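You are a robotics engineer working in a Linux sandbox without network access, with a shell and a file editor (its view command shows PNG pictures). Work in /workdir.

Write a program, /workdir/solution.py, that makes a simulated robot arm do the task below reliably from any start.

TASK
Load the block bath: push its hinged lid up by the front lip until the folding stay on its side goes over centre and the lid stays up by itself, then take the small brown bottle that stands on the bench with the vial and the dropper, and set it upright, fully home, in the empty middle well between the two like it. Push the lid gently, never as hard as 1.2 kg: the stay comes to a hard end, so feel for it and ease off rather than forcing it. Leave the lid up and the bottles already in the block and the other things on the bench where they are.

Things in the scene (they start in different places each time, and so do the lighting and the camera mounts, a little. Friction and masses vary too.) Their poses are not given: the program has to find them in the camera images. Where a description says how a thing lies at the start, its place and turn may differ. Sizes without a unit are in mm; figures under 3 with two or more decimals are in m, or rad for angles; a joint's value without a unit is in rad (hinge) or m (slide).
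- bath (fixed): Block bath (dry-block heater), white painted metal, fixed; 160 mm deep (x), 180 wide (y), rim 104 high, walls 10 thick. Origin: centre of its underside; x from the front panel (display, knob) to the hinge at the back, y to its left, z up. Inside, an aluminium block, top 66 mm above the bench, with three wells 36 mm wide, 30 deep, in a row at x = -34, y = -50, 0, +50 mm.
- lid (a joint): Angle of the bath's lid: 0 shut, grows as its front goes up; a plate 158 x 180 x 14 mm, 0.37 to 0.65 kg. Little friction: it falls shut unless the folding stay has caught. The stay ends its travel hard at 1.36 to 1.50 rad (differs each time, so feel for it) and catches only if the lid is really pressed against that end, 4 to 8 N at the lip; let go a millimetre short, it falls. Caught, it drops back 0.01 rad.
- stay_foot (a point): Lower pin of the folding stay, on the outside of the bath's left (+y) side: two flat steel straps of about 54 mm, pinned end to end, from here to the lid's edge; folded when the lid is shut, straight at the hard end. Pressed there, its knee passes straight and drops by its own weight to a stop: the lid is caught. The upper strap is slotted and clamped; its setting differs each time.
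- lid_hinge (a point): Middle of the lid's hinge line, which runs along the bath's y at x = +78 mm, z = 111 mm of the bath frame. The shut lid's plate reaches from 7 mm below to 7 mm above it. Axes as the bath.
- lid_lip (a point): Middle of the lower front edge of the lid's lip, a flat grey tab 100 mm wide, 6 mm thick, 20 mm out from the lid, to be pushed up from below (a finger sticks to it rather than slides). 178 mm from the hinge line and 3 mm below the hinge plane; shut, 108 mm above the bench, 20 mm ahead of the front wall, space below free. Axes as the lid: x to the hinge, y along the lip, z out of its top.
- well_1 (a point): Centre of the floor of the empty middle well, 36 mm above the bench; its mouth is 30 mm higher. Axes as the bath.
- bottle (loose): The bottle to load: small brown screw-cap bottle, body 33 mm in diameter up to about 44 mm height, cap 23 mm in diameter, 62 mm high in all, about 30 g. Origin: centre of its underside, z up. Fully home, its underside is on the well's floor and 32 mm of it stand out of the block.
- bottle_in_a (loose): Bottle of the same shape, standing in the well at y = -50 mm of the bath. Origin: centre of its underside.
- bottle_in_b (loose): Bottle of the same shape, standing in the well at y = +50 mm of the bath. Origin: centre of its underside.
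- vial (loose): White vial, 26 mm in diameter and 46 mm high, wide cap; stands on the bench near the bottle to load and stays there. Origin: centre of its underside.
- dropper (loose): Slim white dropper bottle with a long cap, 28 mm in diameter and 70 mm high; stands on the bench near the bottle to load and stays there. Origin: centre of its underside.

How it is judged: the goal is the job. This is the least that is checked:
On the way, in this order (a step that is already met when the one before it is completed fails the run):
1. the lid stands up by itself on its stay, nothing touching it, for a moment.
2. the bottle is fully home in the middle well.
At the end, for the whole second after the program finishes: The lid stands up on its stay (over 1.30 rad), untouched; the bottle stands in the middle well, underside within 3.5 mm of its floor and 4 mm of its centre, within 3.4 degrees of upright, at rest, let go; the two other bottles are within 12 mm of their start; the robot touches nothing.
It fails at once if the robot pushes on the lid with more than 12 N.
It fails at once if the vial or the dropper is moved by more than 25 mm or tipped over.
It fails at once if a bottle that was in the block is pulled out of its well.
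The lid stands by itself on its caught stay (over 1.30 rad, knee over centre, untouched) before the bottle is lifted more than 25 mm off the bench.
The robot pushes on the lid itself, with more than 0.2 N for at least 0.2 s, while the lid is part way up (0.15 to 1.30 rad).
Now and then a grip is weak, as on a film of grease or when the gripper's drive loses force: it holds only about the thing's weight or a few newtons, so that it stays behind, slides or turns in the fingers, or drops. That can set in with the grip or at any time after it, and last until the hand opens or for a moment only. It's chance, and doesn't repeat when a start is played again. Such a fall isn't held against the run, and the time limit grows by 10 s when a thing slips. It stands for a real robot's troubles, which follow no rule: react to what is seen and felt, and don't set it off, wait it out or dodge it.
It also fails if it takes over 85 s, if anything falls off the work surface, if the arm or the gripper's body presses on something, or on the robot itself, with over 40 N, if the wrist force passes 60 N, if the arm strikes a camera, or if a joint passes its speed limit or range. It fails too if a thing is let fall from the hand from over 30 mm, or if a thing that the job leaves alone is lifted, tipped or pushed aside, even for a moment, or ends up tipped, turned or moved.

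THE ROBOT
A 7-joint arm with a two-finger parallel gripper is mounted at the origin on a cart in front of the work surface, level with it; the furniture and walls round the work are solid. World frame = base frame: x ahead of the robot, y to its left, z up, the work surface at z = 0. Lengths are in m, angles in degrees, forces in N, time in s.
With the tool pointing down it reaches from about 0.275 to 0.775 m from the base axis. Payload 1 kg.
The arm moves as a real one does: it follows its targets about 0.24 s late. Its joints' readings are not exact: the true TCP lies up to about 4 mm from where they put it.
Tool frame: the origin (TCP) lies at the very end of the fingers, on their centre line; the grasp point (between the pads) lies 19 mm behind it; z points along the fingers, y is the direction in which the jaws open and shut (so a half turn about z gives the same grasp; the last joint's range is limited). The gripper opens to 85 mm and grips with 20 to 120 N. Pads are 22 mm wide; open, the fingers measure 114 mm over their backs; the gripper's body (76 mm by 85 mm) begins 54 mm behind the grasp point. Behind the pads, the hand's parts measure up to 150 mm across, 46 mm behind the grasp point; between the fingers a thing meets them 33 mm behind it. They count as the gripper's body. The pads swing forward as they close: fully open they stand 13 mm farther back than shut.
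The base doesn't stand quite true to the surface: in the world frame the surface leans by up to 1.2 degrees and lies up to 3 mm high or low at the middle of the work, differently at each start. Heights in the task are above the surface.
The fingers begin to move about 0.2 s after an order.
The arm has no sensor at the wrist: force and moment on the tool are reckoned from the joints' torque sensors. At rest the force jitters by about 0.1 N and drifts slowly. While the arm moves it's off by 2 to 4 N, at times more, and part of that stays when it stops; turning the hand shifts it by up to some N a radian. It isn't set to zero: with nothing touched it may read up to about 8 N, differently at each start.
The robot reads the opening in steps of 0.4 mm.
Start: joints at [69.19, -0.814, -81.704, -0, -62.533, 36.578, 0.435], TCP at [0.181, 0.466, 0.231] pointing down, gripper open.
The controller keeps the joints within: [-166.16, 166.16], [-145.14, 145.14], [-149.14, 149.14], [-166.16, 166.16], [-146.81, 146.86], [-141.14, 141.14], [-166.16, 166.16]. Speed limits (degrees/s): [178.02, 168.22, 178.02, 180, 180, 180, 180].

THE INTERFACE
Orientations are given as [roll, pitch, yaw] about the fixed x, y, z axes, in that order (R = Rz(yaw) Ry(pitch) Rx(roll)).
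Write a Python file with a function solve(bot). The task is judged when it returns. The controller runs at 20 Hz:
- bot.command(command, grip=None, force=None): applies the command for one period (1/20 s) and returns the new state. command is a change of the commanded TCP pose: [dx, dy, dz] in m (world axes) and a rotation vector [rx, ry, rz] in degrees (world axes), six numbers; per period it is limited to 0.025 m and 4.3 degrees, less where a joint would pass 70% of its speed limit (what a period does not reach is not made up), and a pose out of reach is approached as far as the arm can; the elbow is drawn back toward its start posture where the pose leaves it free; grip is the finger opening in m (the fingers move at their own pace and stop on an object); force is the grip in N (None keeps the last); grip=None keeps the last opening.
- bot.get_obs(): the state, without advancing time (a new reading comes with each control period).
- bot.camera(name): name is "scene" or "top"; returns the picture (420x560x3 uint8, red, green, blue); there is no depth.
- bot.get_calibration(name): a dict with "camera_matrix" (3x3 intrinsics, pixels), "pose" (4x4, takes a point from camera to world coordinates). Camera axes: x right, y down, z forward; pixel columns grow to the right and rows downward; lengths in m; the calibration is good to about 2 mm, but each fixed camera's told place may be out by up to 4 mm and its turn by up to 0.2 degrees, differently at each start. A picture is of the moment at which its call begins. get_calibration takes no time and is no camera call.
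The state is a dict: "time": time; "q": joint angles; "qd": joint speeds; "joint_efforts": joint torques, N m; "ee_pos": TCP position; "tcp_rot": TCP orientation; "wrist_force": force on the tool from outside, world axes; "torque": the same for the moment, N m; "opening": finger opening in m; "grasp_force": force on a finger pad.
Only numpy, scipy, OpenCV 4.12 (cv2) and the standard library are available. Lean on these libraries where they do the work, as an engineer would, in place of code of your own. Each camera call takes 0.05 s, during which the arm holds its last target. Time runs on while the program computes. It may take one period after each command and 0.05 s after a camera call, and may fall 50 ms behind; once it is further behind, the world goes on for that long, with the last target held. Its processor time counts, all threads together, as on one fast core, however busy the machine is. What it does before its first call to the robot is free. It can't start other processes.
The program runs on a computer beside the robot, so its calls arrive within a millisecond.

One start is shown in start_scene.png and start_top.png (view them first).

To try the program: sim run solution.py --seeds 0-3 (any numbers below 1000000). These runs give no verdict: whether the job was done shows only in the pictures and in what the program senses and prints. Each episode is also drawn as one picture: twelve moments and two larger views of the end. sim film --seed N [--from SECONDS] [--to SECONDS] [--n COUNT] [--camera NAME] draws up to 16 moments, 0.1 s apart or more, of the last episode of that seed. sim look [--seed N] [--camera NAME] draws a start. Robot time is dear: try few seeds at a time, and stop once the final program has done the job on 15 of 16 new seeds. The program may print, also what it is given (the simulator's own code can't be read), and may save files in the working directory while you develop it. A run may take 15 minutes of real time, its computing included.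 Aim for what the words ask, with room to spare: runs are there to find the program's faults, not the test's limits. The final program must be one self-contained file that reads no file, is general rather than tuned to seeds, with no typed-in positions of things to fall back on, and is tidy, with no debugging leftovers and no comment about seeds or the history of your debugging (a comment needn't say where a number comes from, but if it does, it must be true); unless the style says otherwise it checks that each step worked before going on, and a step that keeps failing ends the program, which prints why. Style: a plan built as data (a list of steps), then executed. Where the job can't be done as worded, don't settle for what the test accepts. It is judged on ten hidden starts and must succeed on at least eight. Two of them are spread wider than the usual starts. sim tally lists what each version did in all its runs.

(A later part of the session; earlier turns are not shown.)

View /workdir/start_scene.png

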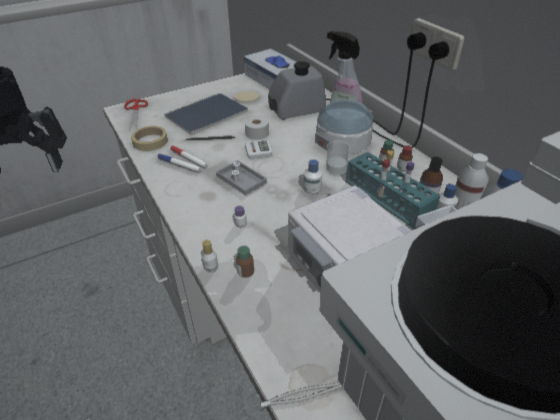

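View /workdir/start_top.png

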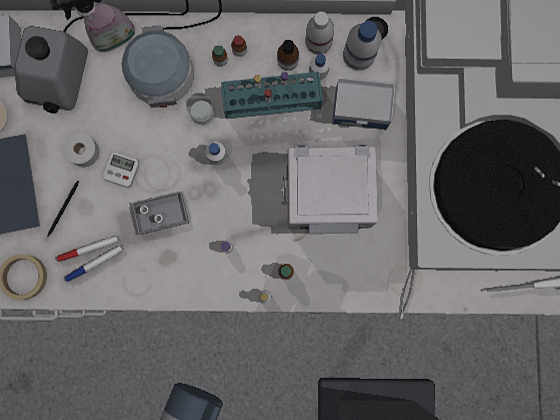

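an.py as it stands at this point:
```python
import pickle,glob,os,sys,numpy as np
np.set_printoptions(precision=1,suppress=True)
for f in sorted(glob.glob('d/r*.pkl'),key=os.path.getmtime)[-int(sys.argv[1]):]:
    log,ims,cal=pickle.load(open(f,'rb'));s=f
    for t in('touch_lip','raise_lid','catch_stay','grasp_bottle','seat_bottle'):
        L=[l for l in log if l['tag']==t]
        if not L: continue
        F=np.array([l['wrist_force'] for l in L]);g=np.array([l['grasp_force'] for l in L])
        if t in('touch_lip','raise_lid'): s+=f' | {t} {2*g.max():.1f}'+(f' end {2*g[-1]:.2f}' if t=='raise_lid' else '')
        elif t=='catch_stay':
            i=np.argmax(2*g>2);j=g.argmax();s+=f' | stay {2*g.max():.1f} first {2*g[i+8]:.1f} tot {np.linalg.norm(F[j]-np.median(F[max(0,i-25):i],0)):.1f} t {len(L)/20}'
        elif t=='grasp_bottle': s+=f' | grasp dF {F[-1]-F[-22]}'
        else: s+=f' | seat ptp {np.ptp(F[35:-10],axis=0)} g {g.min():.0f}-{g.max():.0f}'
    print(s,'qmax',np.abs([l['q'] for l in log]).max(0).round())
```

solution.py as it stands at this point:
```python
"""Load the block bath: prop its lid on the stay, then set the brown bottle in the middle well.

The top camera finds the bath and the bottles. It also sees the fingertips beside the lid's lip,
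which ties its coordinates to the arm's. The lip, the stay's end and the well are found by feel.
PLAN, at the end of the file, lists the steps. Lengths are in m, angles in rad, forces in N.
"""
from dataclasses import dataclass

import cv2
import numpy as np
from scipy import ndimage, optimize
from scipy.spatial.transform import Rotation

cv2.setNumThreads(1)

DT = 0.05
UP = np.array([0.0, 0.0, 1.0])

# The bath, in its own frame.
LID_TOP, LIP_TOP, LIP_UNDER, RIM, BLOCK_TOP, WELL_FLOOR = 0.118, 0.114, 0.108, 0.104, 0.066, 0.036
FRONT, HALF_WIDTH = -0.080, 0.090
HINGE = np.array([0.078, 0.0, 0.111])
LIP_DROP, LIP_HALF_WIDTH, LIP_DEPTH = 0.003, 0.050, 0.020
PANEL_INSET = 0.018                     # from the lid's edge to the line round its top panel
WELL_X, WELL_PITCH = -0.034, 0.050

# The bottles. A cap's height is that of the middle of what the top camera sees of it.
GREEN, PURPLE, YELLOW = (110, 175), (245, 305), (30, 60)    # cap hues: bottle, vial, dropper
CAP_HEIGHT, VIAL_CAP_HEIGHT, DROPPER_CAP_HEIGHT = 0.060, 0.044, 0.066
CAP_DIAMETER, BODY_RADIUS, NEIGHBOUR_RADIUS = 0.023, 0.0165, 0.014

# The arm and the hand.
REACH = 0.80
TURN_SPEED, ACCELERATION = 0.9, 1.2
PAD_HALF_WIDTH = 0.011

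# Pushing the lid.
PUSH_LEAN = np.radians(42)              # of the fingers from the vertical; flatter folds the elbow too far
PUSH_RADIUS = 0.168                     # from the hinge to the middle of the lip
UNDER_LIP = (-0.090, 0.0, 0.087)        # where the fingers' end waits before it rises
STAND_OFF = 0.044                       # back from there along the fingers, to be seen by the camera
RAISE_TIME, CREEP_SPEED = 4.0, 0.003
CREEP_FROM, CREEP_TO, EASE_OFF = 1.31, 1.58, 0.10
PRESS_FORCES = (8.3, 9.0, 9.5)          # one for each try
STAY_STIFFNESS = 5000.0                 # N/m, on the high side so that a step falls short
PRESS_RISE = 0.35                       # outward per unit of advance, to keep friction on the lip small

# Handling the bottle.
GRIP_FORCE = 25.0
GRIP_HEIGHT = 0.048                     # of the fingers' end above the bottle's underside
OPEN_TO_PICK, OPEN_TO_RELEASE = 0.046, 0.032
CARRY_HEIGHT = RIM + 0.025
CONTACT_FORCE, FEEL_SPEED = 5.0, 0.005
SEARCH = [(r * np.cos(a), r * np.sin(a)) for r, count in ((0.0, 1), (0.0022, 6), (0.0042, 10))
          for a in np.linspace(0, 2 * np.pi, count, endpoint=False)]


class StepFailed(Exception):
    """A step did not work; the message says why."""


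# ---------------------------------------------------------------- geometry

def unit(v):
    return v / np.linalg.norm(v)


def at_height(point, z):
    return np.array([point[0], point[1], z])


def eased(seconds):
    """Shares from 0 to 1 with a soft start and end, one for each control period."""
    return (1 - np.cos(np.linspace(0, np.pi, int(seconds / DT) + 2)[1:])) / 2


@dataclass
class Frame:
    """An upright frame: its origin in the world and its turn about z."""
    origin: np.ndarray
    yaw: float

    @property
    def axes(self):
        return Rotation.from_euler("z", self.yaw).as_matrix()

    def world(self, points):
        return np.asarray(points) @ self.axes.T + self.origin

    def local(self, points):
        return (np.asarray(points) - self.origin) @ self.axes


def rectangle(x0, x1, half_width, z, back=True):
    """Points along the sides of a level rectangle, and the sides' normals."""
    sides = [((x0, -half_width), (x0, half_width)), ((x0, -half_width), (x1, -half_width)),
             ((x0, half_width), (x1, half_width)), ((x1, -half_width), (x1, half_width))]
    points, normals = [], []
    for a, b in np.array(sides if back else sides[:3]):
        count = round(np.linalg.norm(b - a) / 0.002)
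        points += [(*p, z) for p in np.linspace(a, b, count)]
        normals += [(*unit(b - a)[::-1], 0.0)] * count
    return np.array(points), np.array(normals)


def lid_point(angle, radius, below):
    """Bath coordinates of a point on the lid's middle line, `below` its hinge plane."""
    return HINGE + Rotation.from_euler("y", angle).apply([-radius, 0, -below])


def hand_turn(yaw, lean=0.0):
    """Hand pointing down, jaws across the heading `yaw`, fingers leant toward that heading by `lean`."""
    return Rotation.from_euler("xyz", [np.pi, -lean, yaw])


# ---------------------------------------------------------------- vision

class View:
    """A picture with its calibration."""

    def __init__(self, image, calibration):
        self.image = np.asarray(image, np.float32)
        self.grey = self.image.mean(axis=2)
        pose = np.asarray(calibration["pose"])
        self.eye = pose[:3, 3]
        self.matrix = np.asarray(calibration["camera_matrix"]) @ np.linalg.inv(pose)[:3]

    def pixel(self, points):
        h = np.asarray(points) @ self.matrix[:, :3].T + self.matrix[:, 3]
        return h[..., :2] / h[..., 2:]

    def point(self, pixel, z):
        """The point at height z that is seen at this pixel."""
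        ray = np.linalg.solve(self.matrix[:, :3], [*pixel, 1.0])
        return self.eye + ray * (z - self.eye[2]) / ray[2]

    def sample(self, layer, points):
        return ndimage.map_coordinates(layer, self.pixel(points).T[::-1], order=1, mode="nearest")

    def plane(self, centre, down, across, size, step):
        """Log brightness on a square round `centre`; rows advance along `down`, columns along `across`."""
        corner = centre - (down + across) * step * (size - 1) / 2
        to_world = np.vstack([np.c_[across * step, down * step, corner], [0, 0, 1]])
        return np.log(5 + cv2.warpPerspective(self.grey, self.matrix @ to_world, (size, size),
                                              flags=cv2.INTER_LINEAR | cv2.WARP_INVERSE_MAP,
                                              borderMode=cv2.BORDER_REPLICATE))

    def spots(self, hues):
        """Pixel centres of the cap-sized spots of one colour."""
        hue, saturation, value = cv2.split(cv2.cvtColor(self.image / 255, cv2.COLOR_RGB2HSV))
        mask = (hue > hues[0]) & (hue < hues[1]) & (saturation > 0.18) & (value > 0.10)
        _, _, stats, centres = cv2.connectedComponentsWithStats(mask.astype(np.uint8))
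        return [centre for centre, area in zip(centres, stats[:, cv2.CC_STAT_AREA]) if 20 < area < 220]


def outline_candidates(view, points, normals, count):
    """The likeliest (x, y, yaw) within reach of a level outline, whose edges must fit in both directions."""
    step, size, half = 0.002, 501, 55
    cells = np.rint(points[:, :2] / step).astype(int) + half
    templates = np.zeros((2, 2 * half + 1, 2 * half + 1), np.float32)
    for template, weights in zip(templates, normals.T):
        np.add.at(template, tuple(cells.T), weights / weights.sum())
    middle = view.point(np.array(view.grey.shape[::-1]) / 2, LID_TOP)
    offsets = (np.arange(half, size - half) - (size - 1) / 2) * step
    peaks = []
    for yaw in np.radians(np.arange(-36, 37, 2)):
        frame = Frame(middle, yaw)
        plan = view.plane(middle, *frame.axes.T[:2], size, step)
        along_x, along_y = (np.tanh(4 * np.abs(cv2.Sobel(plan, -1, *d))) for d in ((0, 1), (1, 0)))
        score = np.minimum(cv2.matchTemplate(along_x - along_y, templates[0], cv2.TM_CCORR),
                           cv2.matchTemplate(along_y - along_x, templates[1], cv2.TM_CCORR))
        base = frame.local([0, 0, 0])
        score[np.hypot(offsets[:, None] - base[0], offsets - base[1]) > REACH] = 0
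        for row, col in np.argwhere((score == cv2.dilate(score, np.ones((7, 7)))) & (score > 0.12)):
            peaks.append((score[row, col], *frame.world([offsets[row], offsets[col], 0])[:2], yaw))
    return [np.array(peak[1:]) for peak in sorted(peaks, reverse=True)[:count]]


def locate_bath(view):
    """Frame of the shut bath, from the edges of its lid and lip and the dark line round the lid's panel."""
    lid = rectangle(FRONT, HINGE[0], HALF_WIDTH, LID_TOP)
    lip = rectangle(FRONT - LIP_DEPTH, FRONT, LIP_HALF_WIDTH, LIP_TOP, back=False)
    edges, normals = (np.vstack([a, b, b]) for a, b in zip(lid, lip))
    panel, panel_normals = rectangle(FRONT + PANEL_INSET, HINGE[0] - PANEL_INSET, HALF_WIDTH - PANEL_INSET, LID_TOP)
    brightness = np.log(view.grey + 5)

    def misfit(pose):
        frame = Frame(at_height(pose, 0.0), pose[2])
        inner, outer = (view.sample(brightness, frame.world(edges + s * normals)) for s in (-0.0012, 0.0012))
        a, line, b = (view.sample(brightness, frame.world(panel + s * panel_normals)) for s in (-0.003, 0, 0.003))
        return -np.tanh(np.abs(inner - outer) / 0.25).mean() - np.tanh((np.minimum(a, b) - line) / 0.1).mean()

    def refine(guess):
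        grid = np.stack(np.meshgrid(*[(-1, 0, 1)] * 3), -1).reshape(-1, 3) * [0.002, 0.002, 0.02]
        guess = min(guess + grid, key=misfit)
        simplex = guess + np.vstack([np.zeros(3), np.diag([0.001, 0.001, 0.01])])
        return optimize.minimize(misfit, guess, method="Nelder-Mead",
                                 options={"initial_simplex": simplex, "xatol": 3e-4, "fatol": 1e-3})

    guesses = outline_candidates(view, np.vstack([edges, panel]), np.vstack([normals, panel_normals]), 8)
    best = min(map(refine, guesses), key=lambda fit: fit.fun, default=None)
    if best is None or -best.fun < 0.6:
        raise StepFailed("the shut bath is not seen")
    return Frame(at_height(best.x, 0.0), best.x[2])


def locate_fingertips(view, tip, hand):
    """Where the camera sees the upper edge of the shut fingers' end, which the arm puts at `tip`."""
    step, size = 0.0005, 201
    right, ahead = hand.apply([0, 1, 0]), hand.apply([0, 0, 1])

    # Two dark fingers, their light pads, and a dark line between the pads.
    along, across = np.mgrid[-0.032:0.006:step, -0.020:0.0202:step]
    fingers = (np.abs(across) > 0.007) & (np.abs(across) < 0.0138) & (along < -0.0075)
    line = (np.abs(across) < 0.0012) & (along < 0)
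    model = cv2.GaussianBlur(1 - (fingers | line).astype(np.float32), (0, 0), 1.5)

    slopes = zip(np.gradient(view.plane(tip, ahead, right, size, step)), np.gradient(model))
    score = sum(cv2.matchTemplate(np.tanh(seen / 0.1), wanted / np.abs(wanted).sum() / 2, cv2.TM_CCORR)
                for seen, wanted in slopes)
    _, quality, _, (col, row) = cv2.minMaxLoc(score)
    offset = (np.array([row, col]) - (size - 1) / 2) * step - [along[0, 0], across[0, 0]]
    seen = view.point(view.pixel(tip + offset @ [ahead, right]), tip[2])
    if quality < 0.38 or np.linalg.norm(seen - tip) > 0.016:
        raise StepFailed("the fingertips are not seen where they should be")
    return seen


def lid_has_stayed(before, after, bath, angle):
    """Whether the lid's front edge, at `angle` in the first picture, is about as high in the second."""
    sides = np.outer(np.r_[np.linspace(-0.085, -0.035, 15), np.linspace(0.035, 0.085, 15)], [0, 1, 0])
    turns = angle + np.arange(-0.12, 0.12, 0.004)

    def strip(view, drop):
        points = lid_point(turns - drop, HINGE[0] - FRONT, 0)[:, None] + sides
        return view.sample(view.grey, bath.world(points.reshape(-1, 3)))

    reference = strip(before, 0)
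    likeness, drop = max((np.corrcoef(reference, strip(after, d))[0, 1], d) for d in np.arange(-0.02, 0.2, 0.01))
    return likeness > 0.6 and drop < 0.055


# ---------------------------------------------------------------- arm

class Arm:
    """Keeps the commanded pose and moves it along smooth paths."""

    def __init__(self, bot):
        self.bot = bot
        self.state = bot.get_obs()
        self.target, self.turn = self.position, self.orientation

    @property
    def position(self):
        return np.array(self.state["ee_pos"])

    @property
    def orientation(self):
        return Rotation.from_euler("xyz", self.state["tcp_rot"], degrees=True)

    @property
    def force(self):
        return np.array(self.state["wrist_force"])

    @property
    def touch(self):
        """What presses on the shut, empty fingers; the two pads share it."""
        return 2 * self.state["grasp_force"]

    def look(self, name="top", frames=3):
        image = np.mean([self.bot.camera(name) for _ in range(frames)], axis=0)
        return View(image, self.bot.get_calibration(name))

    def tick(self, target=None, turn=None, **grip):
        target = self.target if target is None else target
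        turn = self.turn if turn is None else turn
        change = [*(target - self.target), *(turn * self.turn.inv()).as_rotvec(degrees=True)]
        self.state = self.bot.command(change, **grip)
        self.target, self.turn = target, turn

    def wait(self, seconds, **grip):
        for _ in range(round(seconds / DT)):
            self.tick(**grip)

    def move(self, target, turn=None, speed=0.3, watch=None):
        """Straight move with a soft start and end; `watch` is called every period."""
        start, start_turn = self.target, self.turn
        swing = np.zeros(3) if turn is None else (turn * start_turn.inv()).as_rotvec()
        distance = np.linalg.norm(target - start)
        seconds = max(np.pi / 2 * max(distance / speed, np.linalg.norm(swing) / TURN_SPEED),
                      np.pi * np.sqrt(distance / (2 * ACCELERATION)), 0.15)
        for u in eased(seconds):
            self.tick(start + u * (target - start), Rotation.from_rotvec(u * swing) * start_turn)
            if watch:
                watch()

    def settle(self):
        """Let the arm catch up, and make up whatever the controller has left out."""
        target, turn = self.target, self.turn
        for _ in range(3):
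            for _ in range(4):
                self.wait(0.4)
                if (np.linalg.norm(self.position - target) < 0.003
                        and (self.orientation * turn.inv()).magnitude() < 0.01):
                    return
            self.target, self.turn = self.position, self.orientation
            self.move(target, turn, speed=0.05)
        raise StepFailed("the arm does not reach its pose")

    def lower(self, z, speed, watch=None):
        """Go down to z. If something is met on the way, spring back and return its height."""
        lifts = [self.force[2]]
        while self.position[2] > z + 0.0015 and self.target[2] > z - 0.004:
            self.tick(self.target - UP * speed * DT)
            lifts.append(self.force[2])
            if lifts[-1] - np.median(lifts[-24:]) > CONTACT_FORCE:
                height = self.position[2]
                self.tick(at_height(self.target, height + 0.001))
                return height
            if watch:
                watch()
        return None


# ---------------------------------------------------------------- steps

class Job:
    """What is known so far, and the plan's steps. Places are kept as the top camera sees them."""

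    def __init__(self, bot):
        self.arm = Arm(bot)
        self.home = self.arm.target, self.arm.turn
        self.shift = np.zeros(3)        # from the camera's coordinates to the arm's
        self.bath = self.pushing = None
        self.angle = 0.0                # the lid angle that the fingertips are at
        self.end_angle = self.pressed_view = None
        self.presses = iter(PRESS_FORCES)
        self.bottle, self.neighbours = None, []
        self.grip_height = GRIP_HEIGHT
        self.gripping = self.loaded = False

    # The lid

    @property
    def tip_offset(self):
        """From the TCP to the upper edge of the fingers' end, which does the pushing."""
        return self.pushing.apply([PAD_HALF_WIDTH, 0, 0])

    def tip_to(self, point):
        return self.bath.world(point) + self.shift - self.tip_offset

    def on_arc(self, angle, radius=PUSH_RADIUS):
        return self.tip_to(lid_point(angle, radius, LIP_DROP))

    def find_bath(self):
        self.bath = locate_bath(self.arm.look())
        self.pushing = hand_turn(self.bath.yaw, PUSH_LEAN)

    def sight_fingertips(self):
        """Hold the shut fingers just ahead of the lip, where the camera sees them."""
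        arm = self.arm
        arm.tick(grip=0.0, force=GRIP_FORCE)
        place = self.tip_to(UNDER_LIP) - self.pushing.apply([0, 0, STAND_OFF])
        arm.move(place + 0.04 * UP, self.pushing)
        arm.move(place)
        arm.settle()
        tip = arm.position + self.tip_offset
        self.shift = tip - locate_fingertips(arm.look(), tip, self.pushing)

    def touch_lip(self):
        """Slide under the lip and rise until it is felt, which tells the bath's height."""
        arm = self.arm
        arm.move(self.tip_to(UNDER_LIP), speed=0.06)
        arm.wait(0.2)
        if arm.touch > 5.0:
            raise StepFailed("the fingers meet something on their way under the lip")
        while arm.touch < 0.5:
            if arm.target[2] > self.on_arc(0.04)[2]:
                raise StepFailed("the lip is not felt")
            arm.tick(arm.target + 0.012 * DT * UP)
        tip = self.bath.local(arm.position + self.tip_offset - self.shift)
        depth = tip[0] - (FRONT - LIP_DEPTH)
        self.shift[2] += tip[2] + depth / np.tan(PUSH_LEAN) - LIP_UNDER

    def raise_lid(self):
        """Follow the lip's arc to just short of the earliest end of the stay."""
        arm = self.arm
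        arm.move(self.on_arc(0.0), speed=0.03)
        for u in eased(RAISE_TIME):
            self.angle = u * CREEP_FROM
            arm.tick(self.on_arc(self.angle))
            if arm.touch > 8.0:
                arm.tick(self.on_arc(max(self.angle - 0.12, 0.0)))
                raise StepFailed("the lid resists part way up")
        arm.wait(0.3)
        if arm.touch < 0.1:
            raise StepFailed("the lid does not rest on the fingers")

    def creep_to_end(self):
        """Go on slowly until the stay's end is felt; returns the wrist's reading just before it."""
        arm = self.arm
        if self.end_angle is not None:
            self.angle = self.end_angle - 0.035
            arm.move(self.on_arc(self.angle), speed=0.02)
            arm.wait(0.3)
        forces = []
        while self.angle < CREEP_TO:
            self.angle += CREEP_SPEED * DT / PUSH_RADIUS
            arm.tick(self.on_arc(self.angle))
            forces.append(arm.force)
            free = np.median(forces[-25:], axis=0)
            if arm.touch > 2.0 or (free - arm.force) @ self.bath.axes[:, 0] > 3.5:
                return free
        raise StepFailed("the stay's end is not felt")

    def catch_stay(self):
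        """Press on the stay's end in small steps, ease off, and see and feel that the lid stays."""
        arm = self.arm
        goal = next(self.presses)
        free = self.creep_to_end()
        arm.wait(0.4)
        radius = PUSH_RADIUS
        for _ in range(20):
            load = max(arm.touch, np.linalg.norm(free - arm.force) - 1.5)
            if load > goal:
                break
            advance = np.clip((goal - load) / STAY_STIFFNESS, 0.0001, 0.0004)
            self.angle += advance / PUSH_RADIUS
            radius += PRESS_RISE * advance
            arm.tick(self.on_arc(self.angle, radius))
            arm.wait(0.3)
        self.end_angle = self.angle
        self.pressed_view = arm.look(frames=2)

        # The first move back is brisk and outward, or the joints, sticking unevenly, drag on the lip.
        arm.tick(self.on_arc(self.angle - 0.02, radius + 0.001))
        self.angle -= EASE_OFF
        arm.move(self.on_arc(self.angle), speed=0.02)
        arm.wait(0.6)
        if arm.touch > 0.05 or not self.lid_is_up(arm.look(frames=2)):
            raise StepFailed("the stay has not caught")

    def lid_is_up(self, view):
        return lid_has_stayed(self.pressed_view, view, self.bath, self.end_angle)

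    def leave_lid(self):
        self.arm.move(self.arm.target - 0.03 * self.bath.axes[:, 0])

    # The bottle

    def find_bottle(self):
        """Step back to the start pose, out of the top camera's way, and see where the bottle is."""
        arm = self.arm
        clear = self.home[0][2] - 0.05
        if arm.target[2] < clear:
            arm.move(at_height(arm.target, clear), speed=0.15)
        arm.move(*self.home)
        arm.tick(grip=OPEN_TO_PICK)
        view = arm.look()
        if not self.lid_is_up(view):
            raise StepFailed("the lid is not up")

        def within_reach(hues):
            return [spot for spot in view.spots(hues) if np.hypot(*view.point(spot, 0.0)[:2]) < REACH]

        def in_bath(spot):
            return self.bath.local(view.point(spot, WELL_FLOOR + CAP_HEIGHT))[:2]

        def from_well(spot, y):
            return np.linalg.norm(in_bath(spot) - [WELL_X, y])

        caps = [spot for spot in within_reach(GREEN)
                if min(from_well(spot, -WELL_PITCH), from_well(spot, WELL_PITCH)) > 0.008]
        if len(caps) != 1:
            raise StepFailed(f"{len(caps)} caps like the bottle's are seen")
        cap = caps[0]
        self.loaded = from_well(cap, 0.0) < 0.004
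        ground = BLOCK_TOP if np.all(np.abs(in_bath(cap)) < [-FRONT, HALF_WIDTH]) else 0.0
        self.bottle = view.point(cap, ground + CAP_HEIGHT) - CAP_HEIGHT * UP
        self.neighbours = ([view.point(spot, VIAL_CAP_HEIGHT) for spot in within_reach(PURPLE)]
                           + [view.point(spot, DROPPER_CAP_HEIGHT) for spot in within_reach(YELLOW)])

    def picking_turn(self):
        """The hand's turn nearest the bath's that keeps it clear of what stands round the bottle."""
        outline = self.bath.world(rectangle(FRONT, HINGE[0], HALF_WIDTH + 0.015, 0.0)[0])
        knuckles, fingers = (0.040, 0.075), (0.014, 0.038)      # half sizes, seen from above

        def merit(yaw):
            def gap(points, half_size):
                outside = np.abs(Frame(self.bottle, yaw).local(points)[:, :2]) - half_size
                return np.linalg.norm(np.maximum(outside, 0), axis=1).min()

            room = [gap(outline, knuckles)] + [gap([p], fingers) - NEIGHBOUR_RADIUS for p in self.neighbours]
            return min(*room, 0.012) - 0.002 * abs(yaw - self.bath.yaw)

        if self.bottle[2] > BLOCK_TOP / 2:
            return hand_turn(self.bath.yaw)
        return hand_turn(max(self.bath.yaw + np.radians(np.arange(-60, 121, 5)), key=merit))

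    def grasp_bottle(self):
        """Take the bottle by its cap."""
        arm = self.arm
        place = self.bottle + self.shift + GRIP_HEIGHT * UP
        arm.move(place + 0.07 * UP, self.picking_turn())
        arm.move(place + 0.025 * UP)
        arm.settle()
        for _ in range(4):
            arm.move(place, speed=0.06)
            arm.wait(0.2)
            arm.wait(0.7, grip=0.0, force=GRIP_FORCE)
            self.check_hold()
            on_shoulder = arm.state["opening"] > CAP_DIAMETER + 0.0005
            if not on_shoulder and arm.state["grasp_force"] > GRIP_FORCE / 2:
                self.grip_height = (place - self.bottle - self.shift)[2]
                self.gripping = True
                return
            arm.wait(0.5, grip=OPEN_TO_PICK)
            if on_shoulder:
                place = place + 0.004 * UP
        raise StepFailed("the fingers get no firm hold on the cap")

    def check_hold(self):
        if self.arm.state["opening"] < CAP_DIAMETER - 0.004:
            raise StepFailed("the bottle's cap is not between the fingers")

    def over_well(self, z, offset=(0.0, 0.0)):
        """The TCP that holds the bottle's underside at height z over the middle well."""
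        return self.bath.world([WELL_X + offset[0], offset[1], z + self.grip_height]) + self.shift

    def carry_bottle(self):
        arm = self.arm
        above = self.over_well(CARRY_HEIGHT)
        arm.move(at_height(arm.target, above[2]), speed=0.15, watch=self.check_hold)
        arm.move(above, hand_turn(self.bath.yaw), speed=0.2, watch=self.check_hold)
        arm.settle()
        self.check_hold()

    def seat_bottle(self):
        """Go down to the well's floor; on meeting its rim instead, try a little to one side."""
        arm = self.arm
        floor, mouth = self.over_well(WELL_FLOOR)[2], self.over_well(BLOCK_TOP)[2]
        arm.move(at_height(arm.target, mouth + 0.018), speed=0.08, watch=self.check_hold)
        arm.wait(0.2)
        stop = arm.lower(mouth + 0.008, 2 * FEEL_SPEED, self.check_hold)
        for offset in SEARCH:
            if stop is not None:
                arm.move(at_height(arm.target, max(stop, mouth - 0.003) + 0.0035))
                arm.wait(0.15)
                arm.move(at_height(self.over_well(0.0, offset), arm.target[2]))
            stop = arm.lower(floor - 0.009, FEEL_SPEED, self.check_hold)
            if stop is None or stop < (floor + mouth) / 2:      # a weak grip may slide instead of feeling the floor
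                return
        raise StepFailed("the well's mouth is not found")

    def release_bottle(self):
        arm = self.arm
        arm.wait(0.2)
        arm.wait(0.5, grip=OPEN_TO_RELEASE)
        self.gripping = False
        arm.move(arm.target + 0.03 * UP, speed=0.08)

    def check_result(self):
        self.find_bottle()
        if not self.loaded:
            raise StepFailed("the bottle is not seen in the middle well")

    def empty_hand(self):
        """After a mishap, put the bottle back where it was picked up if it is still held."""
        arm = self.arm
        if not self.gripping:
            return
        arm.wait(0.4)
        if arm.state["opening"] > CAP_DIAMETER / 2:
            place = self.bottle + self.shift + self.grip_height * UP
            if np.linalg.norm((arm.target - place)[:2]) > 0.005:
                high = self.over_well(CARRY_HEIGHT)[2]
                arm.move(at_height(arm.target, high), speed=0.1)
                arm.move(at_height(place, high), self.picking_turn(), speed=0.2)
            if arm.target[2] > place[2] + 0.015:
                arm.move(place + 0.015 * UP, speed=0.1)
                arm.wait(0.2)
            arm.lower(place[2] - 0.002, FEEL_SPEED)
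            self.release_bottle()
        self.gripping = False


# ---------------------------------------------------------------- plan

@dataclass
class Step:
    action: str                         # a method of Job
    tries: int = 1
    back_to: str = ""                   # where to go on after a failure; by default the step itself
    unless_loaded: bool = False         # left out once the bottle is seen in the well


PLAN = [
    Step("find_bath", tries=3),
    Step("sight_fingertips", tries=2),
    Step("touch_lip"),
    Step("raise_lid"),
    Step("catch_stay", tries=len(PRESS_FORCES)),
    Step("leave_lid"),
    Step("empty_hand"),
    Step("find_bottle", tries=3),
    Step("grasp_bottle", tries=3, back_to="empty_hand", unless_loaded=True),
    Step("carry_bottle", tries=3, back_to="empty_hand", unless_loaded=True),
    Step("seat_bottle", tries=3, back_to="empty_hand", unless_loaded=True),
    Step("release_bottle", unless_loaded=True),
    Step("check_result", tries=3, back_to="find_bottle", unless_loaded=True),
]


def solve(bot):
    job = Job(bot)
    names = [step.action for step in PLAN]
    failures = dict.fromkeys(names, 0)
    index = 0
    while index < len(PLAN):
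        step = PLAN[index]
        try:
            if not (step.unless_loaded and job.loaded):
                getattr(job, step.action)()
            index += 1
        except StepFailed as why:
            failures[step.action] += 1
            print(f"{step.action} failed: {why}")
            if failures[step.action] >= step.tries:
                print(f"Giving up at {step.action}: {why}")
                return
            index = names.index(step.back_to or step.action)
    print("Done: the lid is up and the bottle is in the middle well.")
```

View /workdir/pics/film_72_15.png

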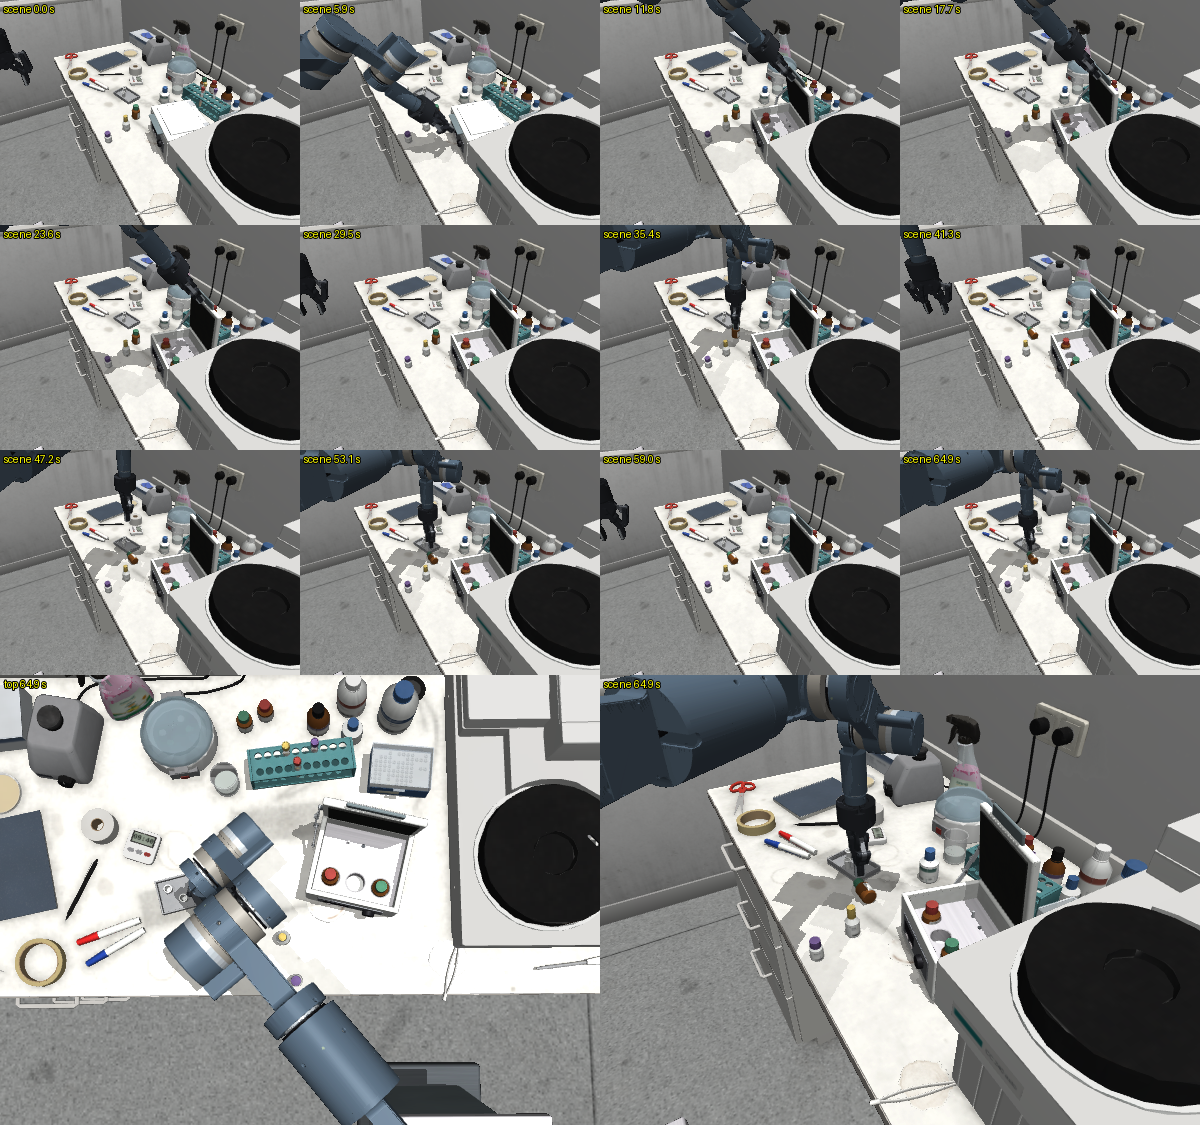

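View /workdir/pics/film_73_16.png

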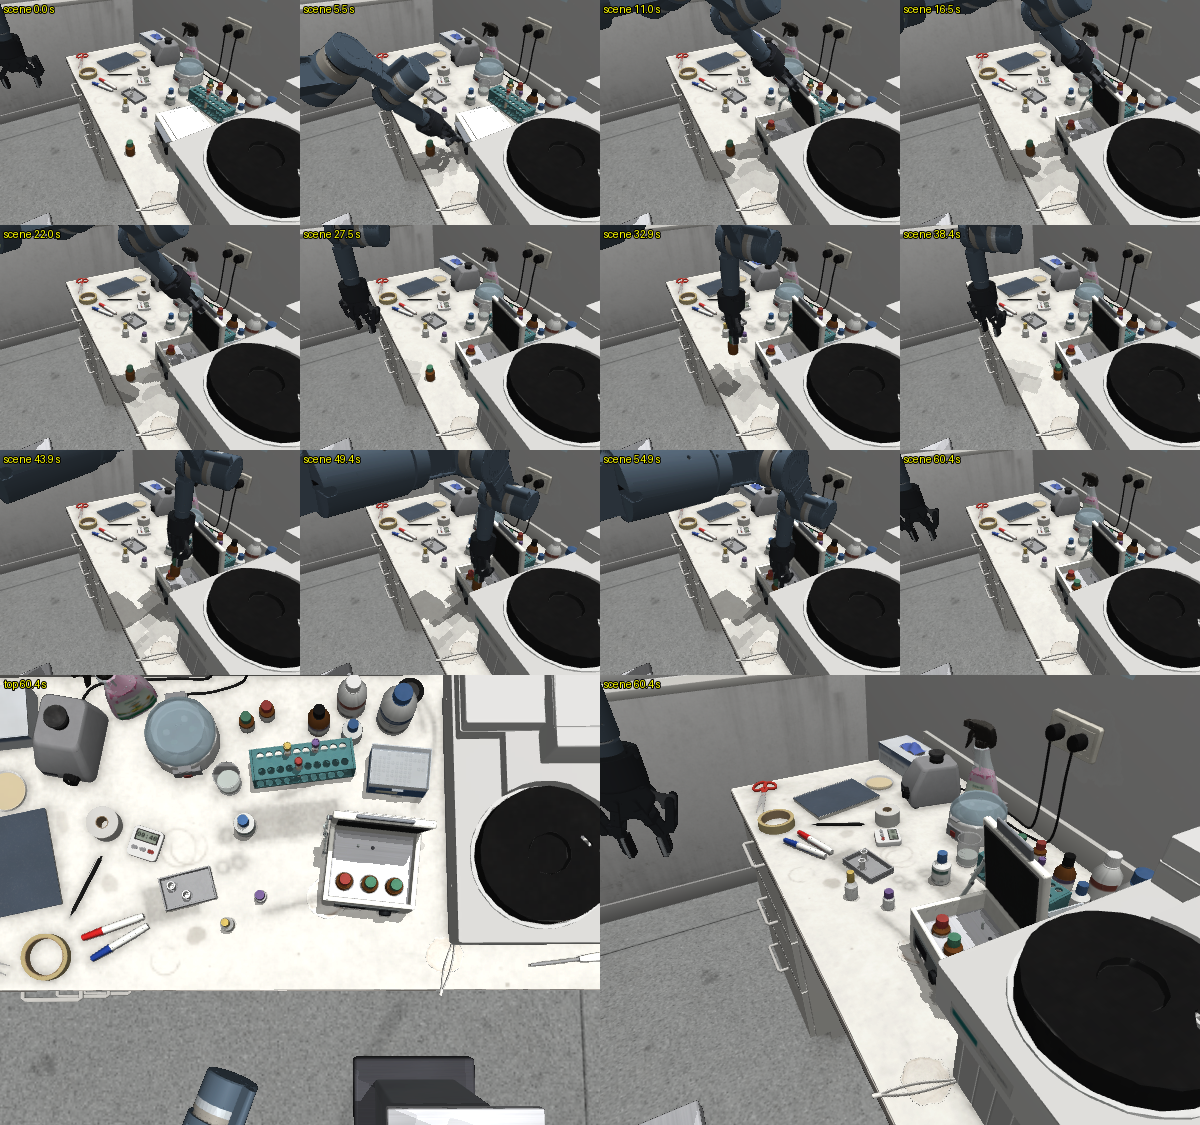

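```bash
cd /workdir; python3 - <<'E'
s=open('solution.py').read()
def rep(a,b):
    global s
    assert a in s,a
    s=s.replace(a,b)
rep("CAP_DIAMETER, BODY_RADIUS, NEIGHBOUR_RADIUS = 0.023, 0.0165, 0.014","CAP_DIAMETER, NEIGHBOUR_RADIUS = 0.023, 0.014")
rep('''force=GRIP_FORCE)
            self.check_hold()
''','''force=GRIP_FORCE)
            if not self.holds_cap:
                raise StepFailed("the fingers close on nothing; the bottle may be lying on its side")
''')
rep('''    def check_hold(self):
        if self.arm.state["opening"] < CAP_DIAMETER - 0.004:
            raise StepFailed("the bottle's cap is not between the fingers")
''','''    @property
    def holds_cap(self):
        return self.arm.state["opening"] > CAP_DIAMETER - 0.004

    def check_hold(self):
        if not self.holds_cap:
            raise StepFailed("the bottle has slipped out of the fingers")
''')
rep('if arm.state["opening"] > CAP_DIAMETER / 2:','if self.holds_cap:')
rep('Step("grasp_bottle", tries=3','Step("grasp_bottle", tries=2')
rep('    Step("empty_hand"),\n','    Step("empty_hand"),                 # has nothing to do the first time\n')
rep('''    def look(self, name="top", frames=3):
        image = np.mean([self.bot.camera(name) for _ in range(frames)], axis=0)
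        return View(image, self.bot.get_calibration(name))''','''    def look(self, frames=3):
        image = np.mean([self.bot.camera("top") for _ in range(frames)], axis=0)
        return View(image, self.bot.get_calibration("top"))''')
open('solution.py','w').write(s)
E
sim run solution.py --seeds 200-207; sim run solution.py --seeds 208-215
```

```text
seed 200: ran (52.42 s, 0.37 s of it while the program computed)
  peaks (forces smoothed over 0.04 s; joint_speed as a share of its limit): {'wrist_N': 9.66, 'joint_speed': 0.25}
  printed:
    Done: the lid is up and the bottle is in the middle well.
seed 201: ran (53.11 s, 0.41 s of it while the program computed)
  peaks (forces smoothed over 0.04 s; joint_speed as a share of its limit): {'wrist_N': 8.82, 'joint_speed': 0.21}
  printed:
    Done: the lid is up and the bottle is in the middle well.
seed 202: ran (52.2 s, 0.4 s of it while the program computed)
  peaks (forces smoothed over 0.04 s; joint_speed as a share of its limit): {'wrist_N': 8.92, 'joint_speed': 0.19}
  printed:
    Done: the lid is up and the bottle is in the middle well.
seed 203: ran (50.59 s, 0.39 s of it while the program computed)
  peaks (forces smoothed over 0.04 s; joint_speed as a share of its limit): {'wrist_N': 9.35, 'joint_speed': 0.24}
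  printed:
    Done: the lid is up and the bottle is in the middle well.
seed 204: ran (54.43 s, 0.38 s of it while the program computed)
  peaks (forces smoothed over 0.04 s; joint_speed as a share of its limit): {'wrist_N': 12.0, 'joint_speed': 0.25}
  printed:
    Done: the lid is up and the bottle is in the middle well.
seed 205: ran (55.28 s, 0.38 s of it while the program computed)
  peaks (forces smoothed over 0.04 s; joint_speed as a share of its limit): {'wrist_N': 9.48, 'joint_speed': 0.23}
  printed:
    Done: the lid is up and the bottle is in the middle well.
seed 206: ran (53.88 s, 0.38 s of it while the program computed)
  peaks (forces smoothed over 0.04 s; joint_speed as a share of its limit): {'wrist_N': 8.72, 'joint_speed': 0.23}
  printed:
    Done: the lid is up and the bottle is in the middle well.
seed 207: ran (51.59 s, 0.39 s of it while the program computed)
  peaks (forces smoothed over 0.04 s; joint_speed as a share of its limit): {'wrist_N': 9.29, 'joint_speed': 0.21}
  printed:
    Done: the lid is up and the bottle is in the middle well.
seed 200 drawn, picture: /workdir/pics/film_81_200.png
seed 201 drawn, picture: /workdir/pics/film_81_201.png
seed 202 drawn, picture: /workdir/pics/film_81_202.png
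seed 203 drawn, picture: /workdir/pics/film_81_203.png
seed 204 drawn, picture: /workdir/pics/film_81_204.png
seed 205 drawn, picture: /workdir/pics/film_81_205.png
seed 206 drawn, picture: /workdir/pics/film_81_206.png
seed 207 drawn, picture: /workdir/pics/film_81_207.png
8 run
seed 208: ran (53.73 s, 0.38 s of it while the program computed)
  peaks (forces smoothed over 0.04 s; joint_speed as a share of its limit): {'wrist_N': 9.7, 'joint_speed': 0.21}
  printed:
    Done: the lid is up and the bottle is in the middle well.
seed 209: ran (53.09 s, 0.39 s of it while the program computed)
  peaks (forces smoothed over 0.04 s; joint_speed as a share of its limit): {'wrist_N': 9.96, 'joint_speed': 0.26}
  printed:
    Done: the lid is up and the bottle is in the middle well.
seed 210: ran (53.33 s, 0.38 s of it while the program computed)
  peaks (forces smoothed over 0.04 s; joint_speed as a share of its limit): {'wrist_N': 9.43, 'joint_speed': 0.21}
  printed:
    Done: the lid is up and the bottle is in the middle well.
seed 211: ran (54.54 s, 0.39 s of it while the program computed)
  peaks (forces smoothed over 0.04 s; joint_speed as a share of its limit): {'wrist_N': 9.59, 'joint_speed': 0.2}
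  printed:
    Done: the lid is up and the bottle is in the middle well.
seed 212: ran (47.42 s, 0.37 s of it while the program computed)
  peaks (forces smoothed over 0.04 s; joint_speed as a share of its limit): {'wrist_N': 9.01, 'joint_speed': 0.19}
  printed:
    Done: the lid is up and the bottle is in the middle well.
seed 213: ran (49.89 s, 0.34 s of it while the program computed)
  peaks (forces smoothed over 0.04 s; joint_speed as a share of its limit): {'wrist_N': 9.93, 'joint_speed': 0.24}
  printed:
    Done: the lid is up and the bottle is in the middle well.
seed 214: ran (48.43 s, 0.38 s of it while the program computed)
  peaks (forces smoothed over 0.04 s; joint_speed as a share of its limit): {'wrist_N': 13.71, 'joint_speed': 0.21}
  printed:
    Done: the lid is up and the bottle is in the middle well.
seed 215: ran (50.77 s, 0.37 s of it while the program computed)
  peaks (forces smoothed over 0.04 s; joint_speed as a share of its limit): {'wrist_N': 9.04, 'joint_speed': 0.18}
  printed:
    Done: the lid is up and the bottle is in the middle well.
seed 208 drawn, picture: /workdir/pics/film_89_208.png
seed 209 drawn, picture: /workdir/pics/film_89_209.png
seed 210 drawn, picture: /workdir/pics/film_89_210.png
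seed 211 drawn, picture: /workdir/pics/film_89_211.png
seed 212 drawn, picture: /workdir/pics/film_89_212.png
seed 213 drawn, picture: /workdir/pics/film_89_213.png
seed 214 drawn, picture: /workdir/pics/film_89_214.png
seed 215 drawn, picture: /workdir/pics/film_89_215.png
8 run
```

```bash
cd /workdir; python3 - <<'E'
import cv2,numpy as np
ims=[cv2.imread(f'pics/film_{81 if s<208 else 89}_{s}.png') for s in range(200,216)]
t=[np.hstack([i[775:995,230:460],i[785:1005,810:1060]]) for i in ims]
cv2.imwrite('r.png',np.vstack([np.hstack(t[i:i+4]) for i in range(0,16,4)]))
E
(cat solution.py wrap.py; echo "DROP=None") > dev.py; sim run dev.py --seeds 204 | head -2;sim run dev.py --seeds 214|head -2; python3 an.py 2; python3 - <<'E'
import pickle,glob,os,numpy as np
for f in sorted(glob.glob('d/r*.pkl'),key=os.path.getmtime)[-2:]:
    log=pickle.load(open(f,'rb'))[0];L=[l for l in log if l['tag']=='catch_stay'];F=np.array([l['wrist_force'] for l in L]);i=np.argmax([2*l['grasp_force']>2 for l in L])
    print('lid max total',np.linalg.norm(F[i:]-np.median(F[i-25:i],0),axis=1).max().round(1),end='; ')
    F=np.array([l['wrist_force'] for l in log if l['tag']=='grasp_bottle']);print('grasp jump',np.linalg.norm(F[-30:]-F[-16],axis=1).max().round(1))
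E
sim tally
```

View /workdir/r.png

```text
seed 204: ran (54.46 s, 0.41 s of it while the program computed)
  peaks (forces smoothed over 0.04 s; joint_speed as a share of its limit): {'wrist_N': 12.11, 'joint_speed': 0.25}
seed 214: ran (48.43 s, 0.42 s of it while the program computed)
  peaks (forces smoothed over 0.04 s; joint_speed as a share of its limit): {'wrist_N': 12.63, 'joint_speed': 0.21}
d/r78718.pkl | touch_lip 1.4 | raise_lid 2.9 end 0.62 | stay 8.4 first 3.8 tot 9.1 t 14.1 | grasp dF [-2.2  0.6  5.5] | seat ptp [4.4 2.6 6.9] g 25-27 qmax [ 69.  39. 122.  47.  63.  51.  84.]
d/r88214.pkl | touch_lip 1.5 | raise_lid 2.7 end 0.46 | stay 8.3 first 4.0 tot 10.0 t 9.45 | grasp dF [-2.3 -0.6  9. ] | seat ptp [3.2 6.9 4.8] g 25-26 qmax [ 69.  41. 138.  34.  65.  40.  52.]
lid max total 9.1; grasp jump 7.4
lid max total 10.0; grasp jump 8.4
version 1, grab.py: 12 runs, on seeds 0-11; peak wrist force 0 N, highest fall 0 mm, largest shift of a thing to be left alone 0 mm
version 2, ex1.py: 1 runs, on seeds 0; peak wrist force 42 N, highest fall 0 mm, largest shift of a thing to be left alone 0 mm
version 3, dev.py: 2 runs, on seeds 1-2; peak wrist force 9 N, highest fall 0 mm, largest shift of a thing to be left alone 0 mm
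version 4, dev.py: 6 runs, on seeds 2-7; peak wrist force 17 N, highest fall 0 mm, largest shift of a thing to be left alone 0 mm
version 5, dev.py: 8 runs, on seeds 8-15; peak wrist force 42 N, highest fall 0 mm, largest shift of a thing to be left alone 0 mm
version 6, grab.py: 41 runs, on seeds 15,100-139; peak wrist force 0 N, highest fall 0 mm, largest shift of a thing to be left alone 0 mm
version 7, dev.py: 1 runs, on seeds 13; peak wrist force 9 N, highest fall 0 mm, largest shift of a thing to be left alone 0 mm
version 8, dev.py: 1 runs, on seeds 15; peak wrist force 8 N, highest fall 96 mm, largest shift of a thing to be left alone 0 mm
version 9, dev.py: 1 runs, on seeds 16; peak wrist force 10 N, highest fall 80 mm, largest shift of a thing to be left alone 0 mm
version 10, solution.py as it stands: 16 runs, on seeds 200-215; peak wrist force 14 N, highest fall 0 mm, largest shift of a thing to be left alone 0 mm
version 11, dev.py: 2 runs, on seeds 204,214; peak wrist force 13 N, highest fall 0 mm, largest shift of a thing to be left alone 0 mm
```

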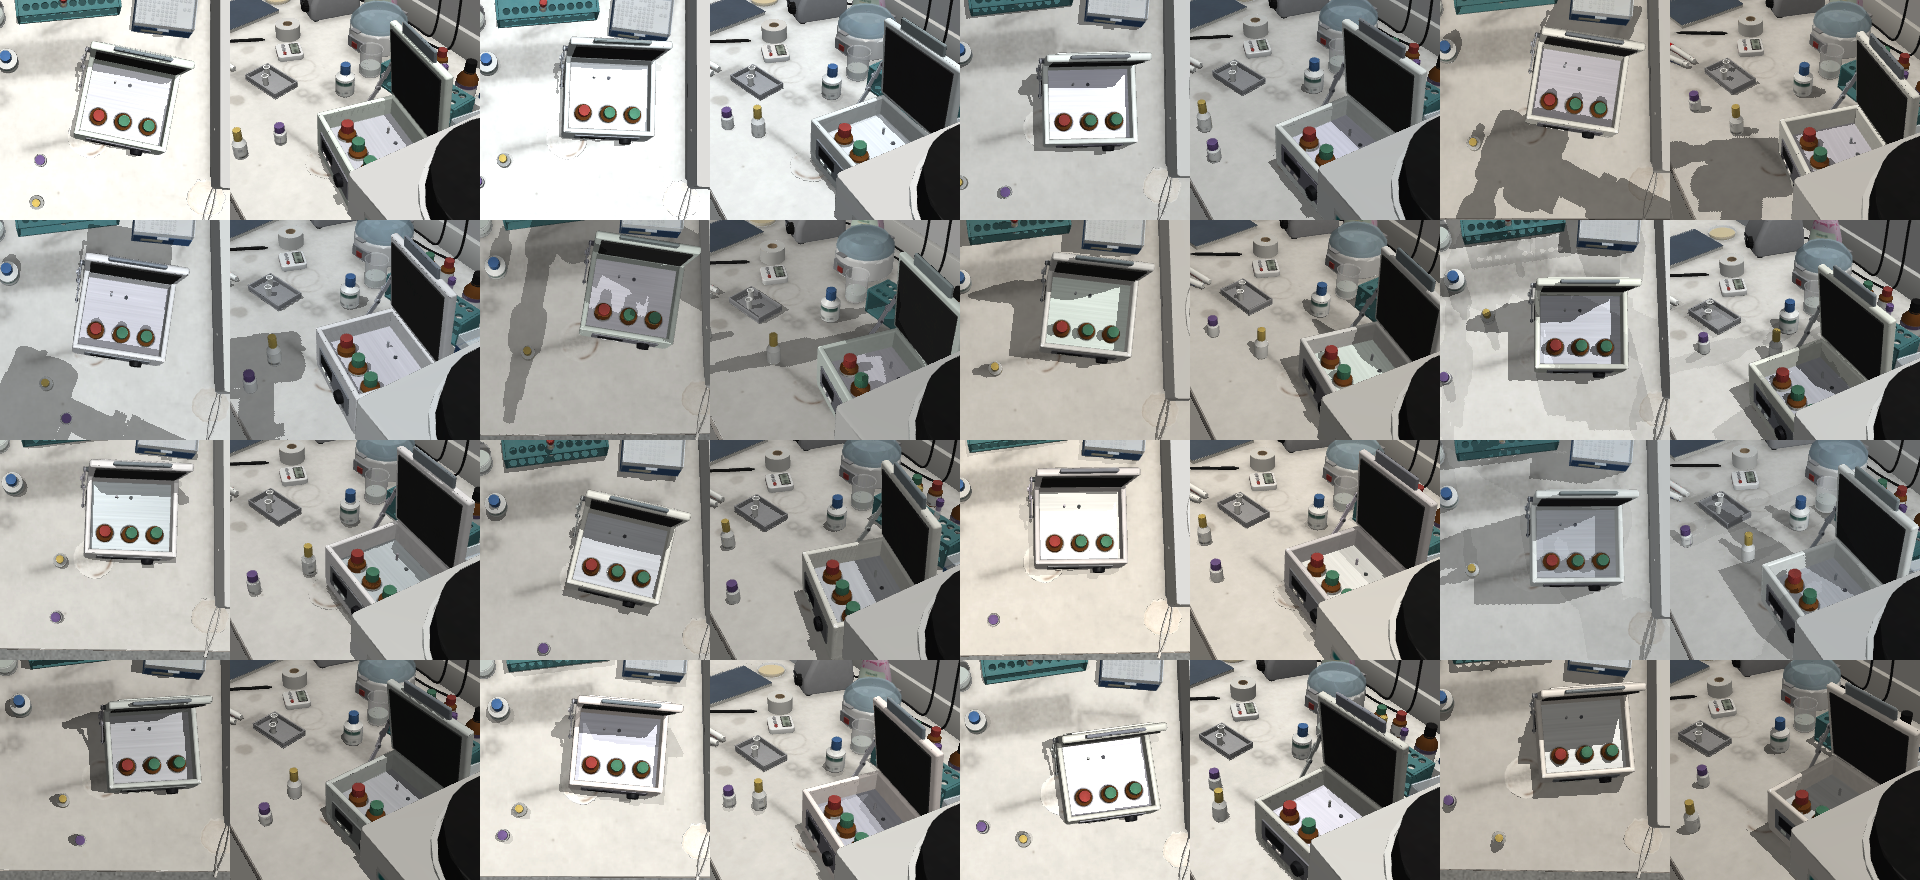

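```bash
cd /workdir; python3 - <<'E'
import pickle,glob,os,numpy as np
for f in sorted(glob.glob('d/r*.pkl'),key=os.path.getmtime)[-2:]:
    log=pickle.load(open(f,'rb'))[0];L=[l for l in log if l['tag']=='release_bottle'];F=np.array([l['wrist_force'] for l in L])
    print('load on well floor before opening',(F[:6][F[:6,2].argmax()]-F[13]).round(1))
E
mkdir -p dev && mv an.py body.py dev.py emu.py ex1*.py grab.py head.py kin.* mont.py pl.py rect.py s2.py t?.py vis.py wrap.py m_*.png r.png d dev/; rmdir keep; grep -n -E "seed|DEV|open\(|print" solution.py; ls; sim tally | grep stands
```

```text
load on well floor before opening [ 3.4 -1.3 11.7]
load on well floor before opening [-1.1  4.  12.1]
632:            print(f"{step.action} failed: {why}")
634:                print(f"Giving up at {step.action}: {why}")
637:    print("Done: the lid is up and the bottle is in the middle well.")
dev
pics
solution.py
start_scene.png
start_top.png
version 10, solution.py as it stands: 16 runs, on seeds 200-215; peak wrist force 14 N, highest fall 0 mm, largest shift of a thing to be left alone 0 mm
```

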